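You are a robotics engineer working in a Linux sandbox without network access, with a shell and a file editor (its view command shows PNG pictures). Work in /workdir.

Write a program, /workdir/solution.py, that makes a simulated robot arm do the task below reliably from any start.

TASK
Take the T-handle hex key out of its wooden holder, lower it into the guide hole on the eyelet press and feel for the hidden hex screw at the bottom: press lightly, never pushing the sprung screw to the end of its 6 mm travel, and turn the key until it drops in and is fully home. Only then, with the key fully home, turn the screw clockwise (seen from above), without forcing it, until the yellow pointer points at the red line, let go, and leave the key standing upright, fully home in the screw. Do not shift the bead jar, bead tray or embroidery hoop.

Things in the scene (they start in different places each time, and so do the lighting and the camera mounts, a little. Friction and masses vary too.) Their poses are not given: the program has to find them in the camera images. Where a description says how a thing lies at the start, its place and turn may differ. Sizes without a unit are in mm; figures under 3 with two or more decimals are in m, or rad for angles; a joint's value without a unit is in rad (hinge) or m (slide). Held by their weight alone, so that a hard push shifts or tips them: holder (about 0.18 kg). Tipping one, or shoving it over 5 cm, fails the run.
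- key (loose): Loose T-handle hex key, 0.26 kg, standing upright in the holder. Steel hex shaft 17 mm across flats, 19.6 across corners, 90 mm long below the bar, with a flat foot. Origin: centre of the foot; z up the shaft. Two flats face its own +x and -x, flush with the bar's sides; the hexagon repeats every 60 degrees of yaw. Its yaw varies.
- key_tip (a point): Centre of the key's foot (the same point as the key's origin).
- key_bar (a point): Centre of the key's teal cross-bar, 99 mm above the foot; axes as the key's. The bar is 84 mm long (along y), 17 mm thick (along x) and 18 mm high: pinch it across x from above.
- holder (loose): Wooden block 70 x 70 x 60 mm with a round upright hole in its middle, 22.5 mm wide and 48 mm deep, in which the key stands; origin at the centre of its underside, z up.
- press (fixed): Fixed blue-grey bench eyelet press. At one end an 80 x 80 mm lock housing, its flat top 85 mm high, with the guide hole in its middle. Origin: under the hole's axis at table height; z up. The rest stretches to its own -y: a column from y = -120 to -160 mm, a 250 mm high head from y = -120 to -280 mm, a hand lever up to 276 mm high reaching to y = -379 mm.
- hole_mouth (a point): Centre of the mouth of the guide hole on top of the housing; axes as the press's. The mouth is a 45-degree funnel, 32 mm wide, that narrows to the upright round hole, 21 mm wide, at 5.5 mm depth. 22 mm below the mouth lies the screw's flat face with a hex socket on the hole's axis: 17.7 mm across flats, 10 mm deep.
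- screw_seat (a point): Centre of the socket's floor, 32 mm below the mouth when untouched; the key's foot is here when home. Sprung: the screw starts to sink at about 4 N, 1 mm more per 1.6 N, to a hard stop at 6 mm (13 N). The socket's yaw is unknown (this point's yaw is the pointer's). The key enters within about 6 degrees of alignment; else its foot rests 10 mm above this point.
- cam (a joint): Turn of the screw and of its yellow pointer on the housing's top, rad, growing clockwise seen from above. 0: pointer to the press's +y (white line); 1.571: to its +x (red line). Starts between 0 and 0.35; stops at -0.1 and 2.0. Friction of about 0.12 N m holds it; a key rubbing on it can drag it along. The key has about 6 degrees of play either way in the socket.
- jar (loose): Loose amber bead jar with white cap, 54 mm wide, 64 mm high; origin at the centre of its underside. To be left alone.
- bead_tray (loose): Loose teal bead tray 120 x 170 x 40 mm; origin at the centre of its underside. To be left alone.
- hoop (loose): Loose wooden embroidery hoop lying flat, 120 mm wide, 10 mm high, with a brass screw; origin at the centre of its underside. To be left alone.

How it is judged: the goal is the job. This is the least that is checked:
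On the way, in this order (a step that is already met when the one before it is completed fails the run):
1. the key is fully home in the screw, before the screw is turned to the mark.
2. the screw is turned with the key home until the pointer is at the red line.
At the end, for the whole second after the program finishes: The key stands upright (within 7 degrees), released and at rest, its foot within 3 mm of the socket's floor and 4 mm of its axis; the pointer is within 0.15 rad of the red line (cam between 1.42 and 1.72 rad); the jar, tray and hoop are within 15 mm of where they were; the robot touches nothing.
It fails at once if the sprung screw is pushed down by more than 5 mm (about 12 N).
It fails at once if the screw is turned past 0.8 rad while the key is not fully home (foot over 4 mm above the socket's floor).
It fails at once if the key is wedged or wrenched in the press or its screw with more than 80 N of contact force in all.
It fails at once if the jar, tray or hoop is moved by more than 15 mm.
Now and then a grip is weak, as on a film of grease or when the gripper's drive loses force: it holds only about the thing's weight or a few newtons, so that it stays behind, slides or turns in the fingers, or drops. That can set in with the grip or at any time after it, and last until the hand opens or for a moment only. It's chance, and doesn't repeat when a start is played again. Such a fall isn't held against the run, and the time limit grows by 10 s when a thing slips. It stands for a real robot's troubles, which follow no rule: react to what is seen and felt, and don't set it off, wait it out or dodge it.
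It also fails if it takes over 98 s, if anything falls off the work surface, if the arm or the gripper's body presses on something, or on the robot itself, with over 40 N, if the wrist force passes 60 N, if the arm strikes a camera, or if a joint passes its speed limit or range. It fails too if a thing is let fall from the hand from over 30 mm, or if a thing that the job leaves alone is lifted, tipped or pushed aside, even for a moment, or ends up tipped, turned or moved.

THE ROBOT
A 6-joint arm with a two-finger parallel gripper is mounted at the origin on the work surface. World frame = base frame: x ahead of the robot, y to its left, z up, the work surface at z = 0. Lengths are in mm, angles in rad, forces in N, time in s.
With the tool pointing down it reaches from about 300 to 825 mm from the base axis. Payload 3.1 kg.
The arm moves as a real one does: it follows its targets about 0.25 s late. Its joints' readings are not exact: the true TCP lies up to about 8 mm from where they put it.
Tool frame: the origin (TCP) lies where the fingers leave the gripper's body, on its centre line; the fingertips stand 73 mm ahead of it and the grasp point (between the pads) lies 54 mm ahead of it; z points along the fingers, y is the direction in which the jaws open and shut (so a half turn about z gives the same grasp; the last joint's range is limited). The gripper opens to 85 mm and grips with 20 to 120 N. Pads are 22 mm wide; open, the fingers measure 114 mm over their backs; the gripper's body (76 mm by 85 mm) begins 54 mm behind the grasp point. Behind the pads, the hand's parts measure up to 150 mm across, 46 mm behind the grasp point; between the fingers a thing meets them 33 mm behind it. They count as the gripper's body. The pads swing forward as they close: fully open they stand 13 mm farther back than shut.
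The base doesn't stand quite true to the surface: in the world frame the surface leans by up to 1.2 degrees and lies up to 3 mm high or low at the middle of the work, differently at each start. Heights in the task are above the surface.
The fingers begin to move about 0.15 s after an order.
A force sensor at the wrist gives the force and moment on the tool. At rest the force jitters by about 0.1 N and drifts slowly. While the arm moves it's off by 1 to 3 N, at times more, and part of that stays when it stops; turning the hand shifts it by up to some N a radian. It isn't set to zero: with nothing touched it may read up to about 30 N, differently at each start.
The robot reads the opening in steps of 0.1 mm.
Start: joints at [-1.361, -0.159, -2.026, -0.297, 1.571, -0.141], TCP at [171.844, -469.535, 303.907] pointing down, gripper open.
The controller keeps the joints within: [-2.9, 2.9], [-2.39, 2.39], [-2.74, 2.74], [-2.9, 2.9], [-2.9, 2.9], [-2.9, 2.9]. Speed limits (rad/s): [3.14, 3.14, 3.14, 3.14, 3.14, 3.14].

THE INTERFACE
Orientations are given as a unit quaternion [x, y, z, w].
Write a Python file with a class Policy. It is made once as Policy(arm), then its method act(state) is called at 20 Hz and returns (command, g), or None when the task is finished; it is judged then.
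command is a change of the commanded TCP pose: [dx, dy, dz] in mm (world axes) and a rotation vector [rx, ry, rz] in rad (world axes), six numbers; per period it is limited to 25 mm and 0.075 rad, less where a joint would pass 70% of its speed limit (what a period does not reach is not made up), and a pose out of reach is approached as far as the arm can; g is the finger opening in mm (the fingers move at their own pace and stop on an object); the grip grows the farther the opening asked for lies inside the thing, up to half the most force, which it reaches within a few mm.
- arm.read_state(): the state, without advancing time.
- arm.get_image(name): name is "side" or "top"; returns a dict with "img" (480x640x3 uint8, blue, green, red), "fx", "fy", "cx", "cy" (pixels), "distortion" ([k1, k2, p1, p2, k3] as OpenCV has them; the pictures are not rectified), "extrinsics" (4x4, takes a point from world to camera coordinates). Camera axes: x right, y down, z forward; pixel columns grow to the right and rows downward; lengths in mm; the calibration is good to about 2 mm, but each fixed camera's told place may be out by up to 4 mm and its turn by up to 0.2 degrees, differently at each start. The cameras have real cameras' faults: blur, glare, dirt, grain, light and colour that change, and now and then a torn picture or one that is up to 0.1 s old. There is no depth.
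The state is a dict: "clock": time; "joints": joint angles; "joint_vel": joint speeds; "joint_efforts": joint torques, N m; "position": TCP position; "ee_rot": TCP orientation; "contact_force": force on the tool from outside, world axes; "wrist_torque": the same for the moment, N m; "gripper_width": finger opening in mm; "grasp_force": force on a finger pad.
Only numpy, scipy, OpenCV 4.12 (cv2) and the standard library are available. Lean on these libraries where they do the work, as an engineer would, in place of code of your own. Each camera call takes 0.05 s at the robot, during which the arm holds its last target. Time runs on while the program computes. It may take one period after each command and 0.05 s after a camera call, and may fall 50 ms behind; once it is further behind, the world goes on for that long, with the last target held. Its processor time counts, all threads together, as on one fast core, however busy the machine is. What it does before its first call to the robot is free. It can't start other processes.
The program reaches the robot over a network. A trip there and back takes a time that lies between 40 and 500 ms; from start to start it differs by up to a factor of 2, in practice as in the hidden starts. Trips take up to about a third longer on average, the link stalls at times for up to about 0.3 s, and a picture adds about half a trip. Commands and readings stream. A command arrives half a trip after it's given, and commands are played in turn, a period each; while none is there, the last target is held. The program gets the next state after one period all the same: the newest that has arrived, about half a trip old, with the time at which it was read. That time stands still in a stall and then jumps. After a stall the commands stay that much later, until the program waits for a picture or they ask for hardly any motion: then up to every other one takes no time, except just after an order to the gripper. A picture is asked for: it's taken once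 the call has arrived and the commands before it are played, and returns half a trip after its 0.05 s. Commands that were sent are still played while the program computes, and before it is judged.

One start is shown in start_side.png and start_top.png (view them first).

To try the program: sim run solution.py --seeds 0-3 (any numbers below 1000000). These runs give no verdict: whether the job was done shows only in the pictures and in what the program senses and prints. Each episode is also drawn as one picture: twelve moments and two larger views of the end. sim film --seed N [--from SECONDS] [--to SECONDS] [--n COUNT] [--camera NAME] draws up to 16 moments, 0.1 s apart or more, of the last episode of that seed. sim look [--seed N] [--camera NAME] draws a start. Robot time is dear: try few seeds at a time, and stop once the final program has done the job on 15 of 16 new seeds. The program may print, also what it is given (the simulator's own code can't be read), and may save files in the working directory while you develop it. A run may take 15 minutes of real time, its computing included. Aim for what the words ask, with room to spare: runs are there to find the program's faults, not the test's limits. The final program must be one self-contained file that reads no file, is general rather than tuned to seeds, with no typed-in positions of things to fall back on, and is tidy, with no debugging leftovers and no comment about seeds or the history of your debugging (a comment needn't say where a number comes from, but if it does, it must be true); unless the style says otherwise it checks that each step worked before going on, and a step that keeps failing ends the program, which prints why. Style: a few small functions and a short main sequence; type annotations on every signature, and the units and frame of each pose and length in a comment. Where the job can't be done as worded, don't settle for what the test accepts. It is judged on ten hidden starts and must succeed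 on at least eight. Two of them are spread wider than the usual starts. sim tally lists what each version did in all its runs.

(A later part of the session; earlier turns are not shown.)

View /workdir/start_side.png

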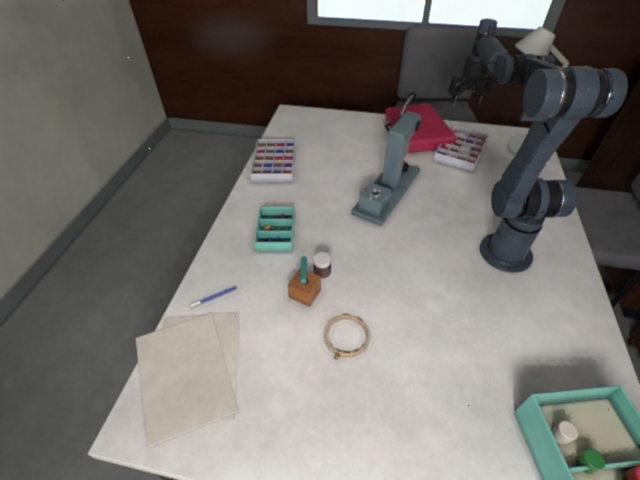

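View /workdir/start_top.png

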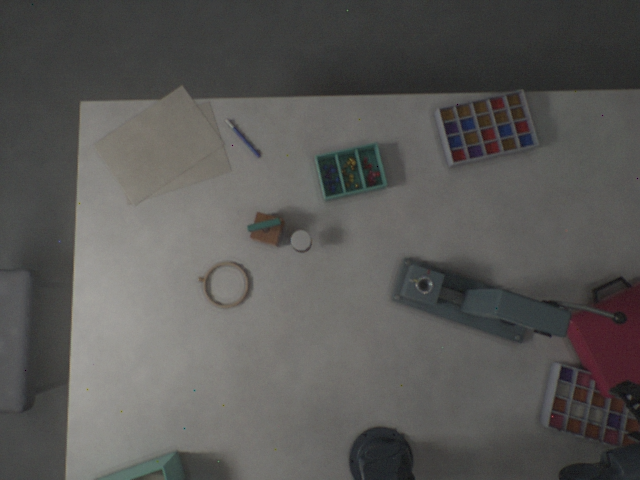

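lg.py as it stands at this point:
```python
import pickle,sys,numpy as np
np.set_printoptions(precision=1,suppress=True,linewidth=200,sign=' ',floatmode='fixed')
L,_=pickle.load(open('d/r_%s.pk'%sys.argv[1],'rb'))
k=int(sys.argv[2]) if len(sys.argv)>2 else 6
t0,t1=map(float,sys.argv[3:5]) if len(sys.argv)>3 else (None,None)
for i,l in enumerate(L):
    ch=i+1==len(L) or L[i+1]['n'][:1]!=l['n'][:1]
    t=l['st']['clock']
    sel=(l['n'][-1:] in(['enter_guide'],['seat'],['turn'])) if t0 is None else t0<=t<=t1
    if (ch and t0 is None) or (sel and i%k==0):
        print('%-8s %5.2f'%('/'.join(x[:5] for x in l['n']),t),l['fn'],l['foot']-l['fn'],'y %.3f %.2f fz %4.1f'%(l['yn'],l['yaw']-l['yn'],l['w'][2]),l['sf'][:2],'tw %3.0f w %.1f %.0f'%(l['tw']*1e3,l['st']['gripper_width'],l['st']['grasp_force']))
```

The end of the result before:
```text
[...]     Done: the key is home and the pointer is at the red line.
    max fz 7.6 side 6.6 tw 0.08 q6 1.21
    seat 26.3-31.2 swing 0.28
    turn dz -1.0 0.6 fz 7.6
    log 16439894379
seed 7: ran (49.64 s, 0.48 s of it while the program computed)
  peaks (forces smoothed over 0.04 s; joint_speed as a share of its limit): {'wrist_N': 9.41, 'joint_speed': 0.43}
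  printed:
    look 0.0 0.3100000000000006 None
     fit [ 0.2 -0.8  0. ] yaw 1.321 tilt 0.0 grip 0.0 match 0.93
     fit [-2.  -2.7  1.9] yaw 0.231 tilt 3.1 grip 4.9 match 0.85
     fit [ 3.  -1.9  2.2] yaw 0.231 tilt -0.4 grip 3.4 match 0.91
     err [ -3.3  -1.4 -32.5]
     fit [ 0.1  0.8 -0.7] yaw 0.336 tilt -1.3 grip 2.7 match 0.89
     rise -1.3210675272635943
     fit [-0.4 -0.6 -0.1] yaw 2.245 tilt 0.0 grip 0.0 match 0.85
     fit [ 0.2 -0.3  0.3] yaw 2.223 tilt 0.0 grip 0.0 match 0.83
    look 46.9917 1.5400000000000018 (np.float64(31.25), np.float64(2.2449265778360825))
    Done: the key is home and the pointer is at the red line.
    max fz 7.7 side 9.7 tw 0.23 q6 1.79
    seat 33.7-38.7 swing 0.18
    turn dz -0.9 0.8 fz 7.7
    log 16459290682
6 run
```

```bash
cd /workdir; python3 lg.py 16434583870 10 26 53; echo; python3 lg.py 16439894379 7 27 38;echo; python3 lg.py 16369394605 7 23 34; python3 lg.py 16434583870 3 8 11
```

```text
gauge/touch 26.10 [ 565.2   63.1   86.8] [-0.0  0.1 -2.2] y 0.183 0.00 fz  0.1 [-0.0 -0.0] tw  -0 w 16.0 60
gauge/touch 26.60 [ 565.2   63.1   84.0] [-0.0  0.1 -2.2] y 0.183 0.00 fz -0.2 [-0.0 -0.0] tw  -4 w 16.0 60
gauge/touch/pause 27.10 [ 565.7   63.1   82.7] [-0.5  0.1 -2.1] y 0.183 0.00 fz  4.3 [-0.8 -0.1] tw   4 w 16.0 61
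gauge/move 28.02 [ 568.4   63.5   82.6] [-0.8  0.1 -1.7] y 0.183 0.00 fz  9.3 [-1.7 -0.1] tw  -7 w 16.0 62
gauge/move 28.51 [ 567.8   63.5   82.6] [-0.2  0.1 18.5] y 0.183 0.00 fz 10.7 [ 1.1 -0.1] tw  -4 w 16.0 62
enter/move 29.02 [ 567.3   63.5   99.3] [ 1.0  1.1  3.1] y 0.183 0.02 fz  0.2 [-0.0 -0.0] tw  -3 w 16.0 60
enter/move 29.51 [ 571.0   69.0  105.9] [11.6 18.1 -6.3] y 0.290 0.36 fz -0.1 [-0.1 -0.1] tw  -8 w 16.0 61
enter/move 30.02 [ 584.5   90.8  103.3] [ 3.2  4.8 -9.2] y 0.715 0.10 fz -0.2 [-0.0  0.0] tw   1 w 16.0 61
enter/arriv 30.51 [ 589.5   95.5   94.3] [-1.8  0.1 -8.6] y 0.808 0.00 fz -0.0 [-0.0 -0.1] tw  -1 w 16.0 61
enter/tare 31.01 [ 587.9   95.4   86.0] [-0.2  0.1 -0.4] y 0.811 0.00 fz -0.1 [ 0.0 -0.1] tw   0 w 16.0 61
enter/feel_ 31.51 [ 587.8   95.4   84.9] [-0.0  0.1 -2.1] y 0.811 0.00 fz  0.3 [-0.0 -0.0] tw  -8 w 16.0 61
enter/feel_ 32.01 [ 587.7   95.4   82.1] [-0.0  0.1 -2.2] y 0.811 0.00 fz  0.0 [-0.0  0.0] tw   8 w 16.0 61
enter/feel_ 32.51 [ 587.8   95.8   79.6] [-0.1 -0.3 -2.1] y 0.812 -0.00 fz  0.5 [ 0.2 -0.1] tw  -3 w 16.0 61
enter/feel_ 33.01 [ 588.2   95.0   78.0] [-0.4  0.5 -1.6] y 0.811 0.00 fz  3.0 [ 2.0 -0.5] tw   8 w 16.0 61
enter/feel_ 33.52 [ 588.4   95.0   77.4] [-0.2  0.3 -1.1] y 0.811 0.00 fz  6.3 [ 3.6 -2.0] tw  20 w 16.0 61
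enter/feel_ 34.02 [ 588.5   95.0   77.1] [ 0.1  0.1 -0.8] y 0.810 0.00 fz  8.3 [ 4.7 -2.7] tw  24 w 16.0 62
enter/feel_ 34.50 [ 588.6   94.9   76.8] [ 0.7 -0.2 -0.5] y 0.811 -0.00 fz  9.8 [ 5.6 -3.1] tw  24 w 16.0 62
enter/feel_ 35.01 [ 588.8   94.7   75.6] [ 1.4 -0.5  0.7] y 0.812 -0.00 fz  7.1 [ 8.3 -3.9] tw  37 w 16.0 62
enter/feel_ 35.51 [ 588.6   94.6   72.8] [ 2.7 -0.9 -1.6] y 0.812 -0.00 fz  3.1 [ 8.6 -4.2] tw  38 w 16.0 60
seat     36.01 [ 590.0   94.8   69.0] [ 2.4 -1.6 -1.8] y 0.814 -0.00 fz  1.9 [ 6.6 -4.2] tw  44 w 16.0 61
seat     36.51 [ 591.5   94.4   64.4] [ 1.2 -1.7 -2.1] y 0.813 -0.00 fz  0.5 [ 0.4 -2.0] tw  14 w 16.0 60
seat     37.02 [ 592.3   93.6   61.0] [ 0.3 -0.9 -2.0] y 0.812 -0.00 fz  1.1 [-3.4 -0.2] tw -11 w 16.0 61
seat     37.52 [ 592.4   93.7   59.5] [-0.6 -1.1 -1.2] y 0.812 -0.02 fz  6.4 [-7.7 -0.8] tw -24 w 16.0 61
seat     38.01 [ 592.1   93.5   58.9] [-1.2 -1.0 -0.6] y 0.771 -0.09 fz  6.6 [-5.2 -0.8] tw   2 w 16.0 61
seat     38.51 [ 591.5   92.8   57.8] [-0.8 -0.4  0.6] y 0.659 -0.09 fz  7.3 [ 0.7  0.2] tw   6 w 16.0 61
seat     39.01 [ 591.2   92.5   57.7] [-0.5 -0.1  0.7] y 0.549 -0.09 fz  7.5 [ 0.1  0.0] tw   8 w 16.0 61
seat     39.51 [ 591.2   92.3   57.6] [-0.5  0.2  0.7] y 0.439 -0.09 fz  7.7 [-0.2 -0.1] tw   5 w 16.0 61
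seat     40.02 [ 591.2   91.9   57.6] [-0.6  0.6  0.7] y 0.327 -0.09 fz  7.5 [-0.1 -0.3] tw   4 w 16.0 61
seat     40.52 [ 591.3   91.5   57.6] [-0.6  1.0  0.7] y 0.235 -0.11 fz  7.8 [-0.1 -0.4] tw   6 w 16.0 61
seat     41.02 [ 591.3   91.1   57.6] [-0.7  1.3  0.7] y 0.125 -0.11 fz  8.1 [-0.4 -0.4] tw   2 w 16.0 61
seat     41.51 [ 591.4   90.5   57.6] [-0.8  1.9  0.8] y 0.016 -0.11 fz  8.3 [-0.4 -0.4] tw   8 w 16.0 61
seat     42.01 [ 590.7   89.8   56.8] [ 0.1  2.6 -2.8] y -0.095 -0.04 fz -0.2 [ 3.0 -1.8] tw  21 w 16.0 60
seat     42.51 [ 590.8   90.1   56.9] [ 0.2  1.6 -3.0] y -0.136 0.00 fz  0.9 [-0.2 -5.7] tw  61 w 16.0 61
seat     43.02 [ 590.8   90.1   56.9] [ 0.2  0.9 -3.0] y -0.134 -0.00 fz  0.9 [-0.5 -5.5] tw  44 w 16.0 61
seat     43.52 [ 590.7   90.1   56.8] [ 0.2  0.2 -2.9] y -0.133 -0.00 fz  1.4 [-0.3 -5.5] tw  32 w 16.0 61
seat     44.01 [ 590.6   90.1   56.7] [ 0.3 -0.5 -2.8] y -0.133 -0.00 fz  1.5 [ 0.1 -5.5] tw  52 w 16.0 61
seat     44.51 [ 590.6   90.1   56.7] [ 0.3 -1.2 -2.7] y -0.133 -0.00 fz  1.4 [ 0.4 -5.5] tw  51 w 16.0 61
seat     45.02 [ 590.5   90.1   56.6] [ 0.5 -1.9 -2.6] y -0.133 -0.00 fz  1.3 [ 0.7 -5.4] tw  43 w 16.0 61
seat     45.52 [ 590.7   89.4   56.5] [ 0.4 -1.7 -2.5] y -0.133 -0.00 fz  1.2 [-0.0 -2.4] tw  29 w 16.0 61
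seat     46.01 [ 591.2   88.4   53.9] [-0.1 -0.8 -1.8] y -0.134 -0.00 fz  2.0 [-0.5  0.2] tw  43 w 16.0 61
seat     46.51 [ 591.1   88.3   51.8] [-0.0 -0.7 -1.6] y -0.135 -0.00 fz  2.8 [-0.1  0.3] tw  56 w 16.0 61
seat     47.00 [ 591.0   88.8   50.2] [ 0.0 -1.2 -1.3] y -0.133 -0.00 fz  4.5 [-0.4  0.2] tw  60 w 16.0 61
turn     47.98 [ 591.0   88.4   48.6] [-0.0 -0.7  0.4] y -0.134 -0.06 fz  7.0 [-0.3  2.5] tw  52 w 16.0 61
turn     48.48 [ 591.0   87.9   48.6] [-0.0  0.1  1.4] y -0.227 -0.15 fz  6.8 [-0.8  3.0] tw 132 w 16.0 61
turn     48.97 [ 590.7   87.3   48.4] [ 0.1  1.0  2.1] y -0.410 -0.16 fz  7.1 [-0.9  2.6] tw 139 w 16.0 62
turn     49.48 [ 590.3   86.7   48.1] [ 0.5  1.8  2.8] y -0.617 -0.16 fz  7.1 [-1.1  1.9] tw 147 w 16.0 62
turn     49.98 [ 589.7   86.2   47.8] [ 0.9  2.5  3.8] y -0.815 -0.16 fz  8.2 [-1.7  1.5] tw 165 w 16.0 62
turn     50.48 [ 589.0   85.8   47.4] [ 1.4  2.9  4.5] y -1.016 -0.16 fz  9.2 [-1.4  1.1] tw 176 w 16.0 62
turn     50.98 [ 588.4   85.6   47.2] [ 1.9  3.3  4.8] y -1.220 -0.16 fz  9.8 [-2.4  1.0] tw 197 w 16.0 62
turn     51.48 [ 587.8   85.5   47.1] [ 1.9  3.4  4.9] y -1.417 -0.16 fz  9.9 [-5.3  1.0] tw 218 w 16.0 62
stand/finge 51.97 [ 587.4   85.6   46.9] [ 1.7  3.5  5.1] y -1.565 -0.01 fz  9.8 [-6.9  1.4] tw 229 w 16.0 62
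stand/finge/pause 52.48 [ 587.9   85.1   47.4] [ 1.1  4.0  4.6] y -1.577 0.01 fz  2.1 [ 0.2  0.1] tw  83 w 50.4 0
stand/move 52.98 [ 588.9   91.4   51.5] [  0.2   0.1  25.2] y -1.572 0.00 fz  2.4 [ 0.1  0.1] tw  81 w 56.0 0

seat     27.00 [553.2 -64.8  67.9] [-0.1 -0.0 -2.1] y 0.534 0.00 fz  0.3 [-0.6 -3.3] tw  10 w 16.0 61
seat     27.35 [553.2 -64.8  66.0] [-0.1 -0.3 -2.0] y 0.534 -0.00 fz  0.8 [-0.7 -3.7] tw  -5 w 16.0 61
seat     27.70 [553.2 -64.9  64.2] [-0.1 -0.6 -2.1] y 0.534 -0.00 fz  0.6 [-0.7 -4.0] tw   3 w 16.0 61
seat     28.05 [553.1 -64.9  62.4] [-0.2 -0.9 -2.0] y 0.535 -0.00 fz  0.8 [-0.7 -4.4] tw  -5 w 16.0 61
seat     28.40 [553.3 -65.0  61.4] [-0.5 -1.1 -1.1] y 0.535 -0.00 fz  5.6 [-2.9 -3.8] tw  -2 w 16.0 62
seat     28.75 [553.1 -65.6  60.7] [-0.5 -0.8 -0.4] y 0.531 -0.07 fz  5.9 [-1.9 -1.5] tw  10 w 16.0 62
seat     29.09 [552.9 -65.8  60.5] [-0.3 -0.6 -1.1] y 0.467 -0.09 fz  5.5 [-0.1 -0.5] tw -11 w 16.0 62
seat     29.45 [552.7 -65.9  59.8] [-0.2 -0.5 -0.5] y 0.389 -0.09 fz  6.2 [-0.2  0.1] tw -18 w 16.0 62
seat     29.80 [552.3 -66.2  58.4] [ 0.3 -0.2 -2.2] y 0.311 -0.05 fz  0.1 [ 2.4 -0.5] tw -54 w 16.0 61
seat     30.15 [552.4 -66.2  56.4] [ 0.3 -0.3 -2.2] y 0.264 -0.01 fz -0.2 [ 1.2 -0.1] tw -39 w 16.0 61
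seat     30.50 [552.6 -66.3  54.2] [ 0.1 -0.2 -2.2] y 0.259 -0.00 fz -0.1 [ 0.1  0.1] tw -31 w 16.0 61
seat     30.84 [552.8 -66.3  52.3] [-0.0 -0.2 -2.2] y 0.259 -0.00 fz -0.3 [-0.3  0.5] tw -44 w 16.0 61
seat     31.20 [553.0 -66.1  51.1] [-0.4 -0.3 -1.2] y 0.260 -0.00 fz  5.0 [-2.9  0.7] tw -51 w 16.0 61
turn     31.88 [552.8 -66.1  50.3] [-0.4 -0.2  0.2] y 0.255 -0.06 fz  6.8 [-1.4  0.6] tw -61 w 16.0 62
turn     32.23 [552.7 -66.2  50.4] [-0.3 -0.1  0.8] y 0.201 -0.07 fz  6.8 [-0.5  0.5] tw -51 w 16.0 62
turn     32.58 [552.4 -66.1  50.2] [ 0.0 -0.2  1.7] y 0.132 -0.07 fz  6.7 [ 1.1  0.3] tw -50 w 16.0 62
turn     32.92 [552.0 -66.0  49.9] [ 0.7 -0.3  2.1] y 0.064 -0.08 fz  7.1 [ 5.8 -0.4] tw  68 w 16.0 62
turn     33.27 [552.1 -66.0  50.2] [ 1.2 -0.4  2.0] y -0.006 -0.08 fz  7.1 [ 5.8 -0.5] tw  54 w 16.0 62
turn     33.62 [552.4 -66.0  50.6] [ 1.4 -0.5  1.6] y -0.078 -0.12 fz  6.6 [ 5.0 -0.4] tw  64 w 16.0 62
turn     33.98 [552.8 -66.0  51.1] [ 1.3 -0.5  1.1] y -0.196 -0.15 fz  5.7 [ 3.2 -0.2] tw  42 w 16.0 61
turn     34.33 [553.0 -66.0  51.2] [ 1.3 -0.5  1.0] y -0.334 -0.15 fz  4.9 [ 2.8 -0.2] tw  33 w 16.0 61
turn     34.67 [553.3 -65.9  51.1] [ 1.2 -0.5  1.1] y -0.473 -0.15 fz  5.2 [ 2.6 -0.2] tw  31 w 16.0 61
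turn     35.02 [553.6 -66.0  51.0] [ 1.0 -0.4  1.2] y -0.610 -0.15 fz  5.5 [ 1.4 -0.1] tw  39 w 16.0 62
turn     35.38 [554.1 -66.2  50.9] [ 0.6 -0.3  1.3] y -0.753 -0.15 fz  5.6 [-0.5  0.1] tw  36 w 16.0 62
turn     35.73 [554.6 -66.3  50.7] [-0.0 -0.2  1.5] y -0.893 -0.15 fz  5.7 [-2.4  0.6] tw  45 w 16.0 62
turn     36.08 [555.1 -65.6  51.0] [-0.8 -0.8  1.2] y -1.030 -0.15 fz  5.5 [-3.9  1.0] tw  51 w 16.0 62
turn     36.42 [554.9 -65.6  51.2] [-0.8 -0.7  1.0] y -1.158 -0.04 fz  5.2 [-2.3  0.9] tw  65 w 16.0 62
stand/finge 36.77 [554.0 -66.3  51.8] [ 0.0 -0.0  0.4] y -1.193 -0.00 fz  4.1 [ 1.7 -0.1] tw  88 w 16.0 61
stand/finge/pause 37.12 [553.8 -66.4  51.5] [ 0.3  0.1  0.7] y -1.196 0.00 fz  3.0 [ 0.0  0.2] tw -44 w 55.0 0
stand/move 37.48 [556.6 -73.4  51.9] [  0.3   0.1  12.0] y -1.196 0.00 fz  2.4 [ 0.0  0.1] tw -40 w 56.0 0
stand/move 37.83 [555.6 -73.2  64.3] [ 1.2 -0.2 58.3] y -1.196 0.00 fz  1.7 [-0.1  0.2] tw -40 w 56.0 0

seat     23.09 [ 584.9   46.9   62.8] [-0.0  0.3 -1.9] y 0.727 0.00 fz  2.5 [-0.4  1.5] tw  -6 w 15.7 62
seat     23.44 [ 585.0   47.0   61.6] [-0.3  0.3 -0.9] y 0.728 -0.02 fz  5.9 [-1.7  1.4] tw -16 w 15.7 62
seat     23.80 [ 585.0   47.0   61.2] [-0.3  0.4 -0.5] y 0.701 -0.07 fz  6.0 [-0.3  1.0] tw   5 w 15.7 62
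seat     24.14 [ 584.9   46.9   61.1] [-0.2  0.4 -0.3] y 0.631 -0.08 fz  6.4 [ 0.9 -0.3] tw  10 w 15.7 62
seat     24.50 [ 584.8   46.9   60.9] [-0.1  0.4 -0.2] y 0.552 -0.08 fz  6.2 [ 0.8 -0.4] tw -14 w 15.7 62
seat     24.85 [ 584.8   47.0   60.9] [-0.1  0.4 -0.1] y 0.476 -0.08 fz  6.3 [ 0.7 -0.4] tw -20 w 15.7 62
seat     25.19 [ 584.8   47.1   60.9] [-0.1  0.2 -0.1] y 0.401 -0.08 fz  6.7 [ 0.5 -1.4] tw -38 w 15.7 62
seat     25.54 [ 584.9   46.8   60.9] [-0.1  0.4 -0.1] y 0.323 -0.08 fz  6.7 [ 0.4 -1.3] tw -48 w 15.7 62
seat     25.90 [ 584.7   46.2   59.8] [ 0.4  0.9 -2.2] y 0.245 -0.02 fz -0.2 [ 5.3 -1.0] tw -37 w 15.7 61
seat     26.25 [ 584.9   46.1   57.3] [ 0.7  1.0 -1.8] y 0.221 0.00 fz  1.8 [ 5.9 -0.9] tw -48 w 15.7 62
seat     26.60 [ 585.3   46.1   54.9] [ 0.8  0.9 -2.0] y 0.219 0.00 fz  1.2 [ 4.8 -0.8] tw -45 w 15.7 62
seat     26.94 [ 585.9   46.3   52.9] [ 0.5  0.6 -1.6] y 0.220 0.00 fz  4.3 [ 0.5 -1.3] tw -45 w 15.7 62
turn     27.58 [ 586.3   46.4   51.0] [-0.1  0.4  0.0] y 0.220 -0.02 fz  6.5 [-2.4 -1.5] tw -54 w 15.7 62
turn     27.94 [ 586.3   46.3   50.9] [-0.3  0.4  0.8] y 0.198 -0.07 fz  7.4 [-3.1 -1.5] tw   1 w 15.7 62
turn     28.29 [ 586.4   46.2   50.9] [-0.6  0.3  1.5] y 0.132 -0.07 fz  7.3 [-3.0 -2.7] tw  33 w 15.7 62
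turn     28.63 [ 586.1   46.1   51.3] [-0.6  0.1  1.8] y 0.064 -0.07 fz  6.8 [-1.3 -3.8] tw  16 w 15.7 62
turn     28.98 [ 585.7   45.9   52.8] [-0.2 -0.1  0.3] y -0.006 -0.07 fz  4.6 [ 0.4 -4.7] tw  12 w 15.7 62
turn     29.33 [ 585.5   45.8   53.0] [ 0.2 -0.4  0.2] y -0.075 -0.08 fz  4.1 [ 1.4 -5.4] tw  -2 w 15.7 62
turn     29.68 [ 585.4   45.6   52.9] [ 0.3 -0.7  0.2] y -0.161 -0.14 fz  3.9 [ 1.0 -6.1] tw -16 w 15.7 62
turn     30.04 [ 585.4   45.4   52.9] [ 0.4 -1.1  0.3] y -0.295 -0.14 fz  4.5 [ 0.3 -7.2] tw -55 w 15.7 62
turn     30.38 [ 585.3   45.1   52.8] [ 0.4 -1.6  0.3] y -0.430 -0.15 fz  4.6 [-0.8 -8.3] tw -88 w 15.7 62
turn     30.73 [ 585.1   44.9   52.7] [ 0.5 -2.2  0.5] y -0.569 -0.15 fz  5.0 [-1.4 -9.2] tw -116 w 15.7 62
turn     31.09 [ 585.0   44.4   52.5] [ 0.4 -2.5  0.6] y -0.712 -0.15 fz  5.0 [-2.4 -8.8] tw -151 w 15.7 62
turn     31.43 [ 584.7   43.8   52.1] [ 0.5 -2.8  1.0] y -0.848 -0.15 fz  5.3 [-2.7 -7.9] tw -182 w 15.7 62
turn     31.79 [ 584.3   43.3   52.1] [ 0.6 -3.0  1.0] y -0.991 -0.15 fz  5.1 [-3.2 -7.0] tw -213 w 15.7 62
turn     32.14 [ 583.9   42.9   52.0] [ 0.6 -3.2  1.1] y -1.131 -0.15 fz  5.2 [-3.7 -6.2] tw -237 w 15.7 62
turn     32.49 [ 583.5   42.6   51.9] [ 0.7 -3.4  1.2] y -1.268 -0.06 fz  5.7 [-4.2 -5.4] tw -266 w 15.7 62
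stand/finge 32.84 [ 583.2   42.3   52.0] [ 0.7 -3.5  1.1] y -1.316 -0.01 fz  5.1 [-3.6 -4.6] tw -290 w 15.7 62
stand/finge 33.18 [ 583.2   42.8   52.2] [ 0.7 -4.0  1.0] y -1.321 -0.01 fz  2.8 [-0.2 -0.1] tw -420 w 32.8 0
stand/move 33.53 [ 583.1   42.4   52.2] [ 0.6 -2.9  1.8] y -1.322 -0.00 fz  3.0 [-0.2 -0.1] tw -418 w 56.0 0
stand/move 33.89 [ 582.6   39.6   55.5] [ 1.1 -0.1 41.6] y -1.326 0.00 fz  2.6 [-0.1 -0.0] tw -420 w 56.0 0
take_/grip/finge  8.07 [ 400.2  192.4   12.1] [ 0.0 -0.1 -0.1] y 1.062 -0.00 fz  2.5 [-0.0 -0.0] tw  -2 w 56.0 0
take_/grip/finge  8.22 [ 400.2  192.4   12.0] [ 0.0 -0.1 -0.0] y 1.062 -0.00 fz  2.5 [ 0.0  0.0] tw  -3 w 55.5 0
take_/grip/finge  8.38 [ 400.2  192.4   12.0] [ 0.0 -0.1 -0.0] y 1.062 -0.00 fz  2.4 [ 0.0  0.0] tw  -2 w 34.1 0
take_/grip/finge/pause  8.53 [ 400.3  192.4   12.1] [-0.1 -0.0 -0.1] y 1.062 -0.00 fz  2.4 [-0.0  0.1] tw   4 w 16.0 61
take_/grip/finge/pause  8.67 [ 400.3  192.4   12.1] [-0.1 -0.0 -0.1] y 1.062 -0.00 fz  3.4 [-0.2 -0.0] tw  -3 w 16.0 61
take_/move  8.82 [ 400.2  192.4   12.0] [ 0.0 -0.0  2.8] y 1.062 -0.00 fz  2.7 [-0.0  0.1] tw  -4 w 16.5 28
take_/move  8.98 [ 400.2  192.4   12.0] [ 0.0 -0.0 10.6] y 1.062 -0.00 fz  1.7 [-0.0 -0.0] tw  -6 w 16.6 27
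take_/move  9.13 [ 400.2  192.4   12.0] [ 0.0 -0.0 22.0] y 1.062 -0.00 fz  1.7 [ 0.0  0.0] tw   2 w 16.6 27
take_/move  9.28 [ 397.6  191.6   12.9] [  2.6   0.8  35.2] y 1.062 -0.00 fz  0.5 [ 0.1 -0.1] tw   3 w 16.6 26
take_/move  9.43 [ 398.7  191.9   22.5] [  1.6   0.4  40.9] y 1.062 -0.00 fz  0.1 [-0.1  0.1] tw  -8 w 16.6 19
take_/move  9.58 [ 399.6  192.2   36.2] [  0.6   0.1  42.8] y 1.062 -0.00 fz  0.3 [-0.1  0.1] tw   5 w 15.7 26
take_/move  9.73 [ 400.2  192.4   50.8] [ 0.1 -0.0 42.7] y 1.062 -0.00 fz  2.4 [ 0.0  0.0] tw   6 w 5.0 0
take_/move  9.88 [ 400.2  192.4   64.9] [ 0.0 -0.0 41.1] y 1.062 -0.00 fz  3.0 [-0.0 -0.0] tw   1 w 5.0 0
take_/move 10.02 [ 400.2  192.4   79.1] [ 0.0 -0.0 36.0] y 1.062 -0.00 fz  1.8 [-0.0  0.0] tw   3 w 5.0 0
take_/move 10.18 [ 400.2  192.4   93.8] [ 0.0 -0.0 25.9] y 1.062 -0.00 fz  2.6 [-0.0 -0.0] tw   3 w 5.0 0
stand/finge 10.32 [ 400.2  192.4  105.5] [ 0.0 -0.0 14.5] y 1.062 -0.00 fz  2.7 [ 0.0  0.0] tw  -0 w 5.0 0
stand/finge 10.48 [ 400.3  192.4  114.2] [-0.0 -0.1  5.8] y 1.062 -0.00 fz  2.5 [-0.0  0.0] tw  -8 w 5.0 0
stand/finge 10.63 [ 400.2  192.4  117.9] [ 0.0 -0.0  2.1] y 1.062 -0.00 fz  2.1 [-0.0 -0.0] tw  -5 w 13.4 0
stand/finge 10.78 [ 400.2  192.4  119.1] [ 0.1 -0.0  0.9] y 1.062 -0.00 fz  2.2 [ 0.0 -0.0] tw   1 w 34.6 0
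stand/finge/pause 10.93 [ 400.2  192.4  119.7] [ 0.1 -0.0  0.3] y 1.062 -0.00 fz  2.3 [-0.0  0.0] tw  -5 w 55.7 0
```

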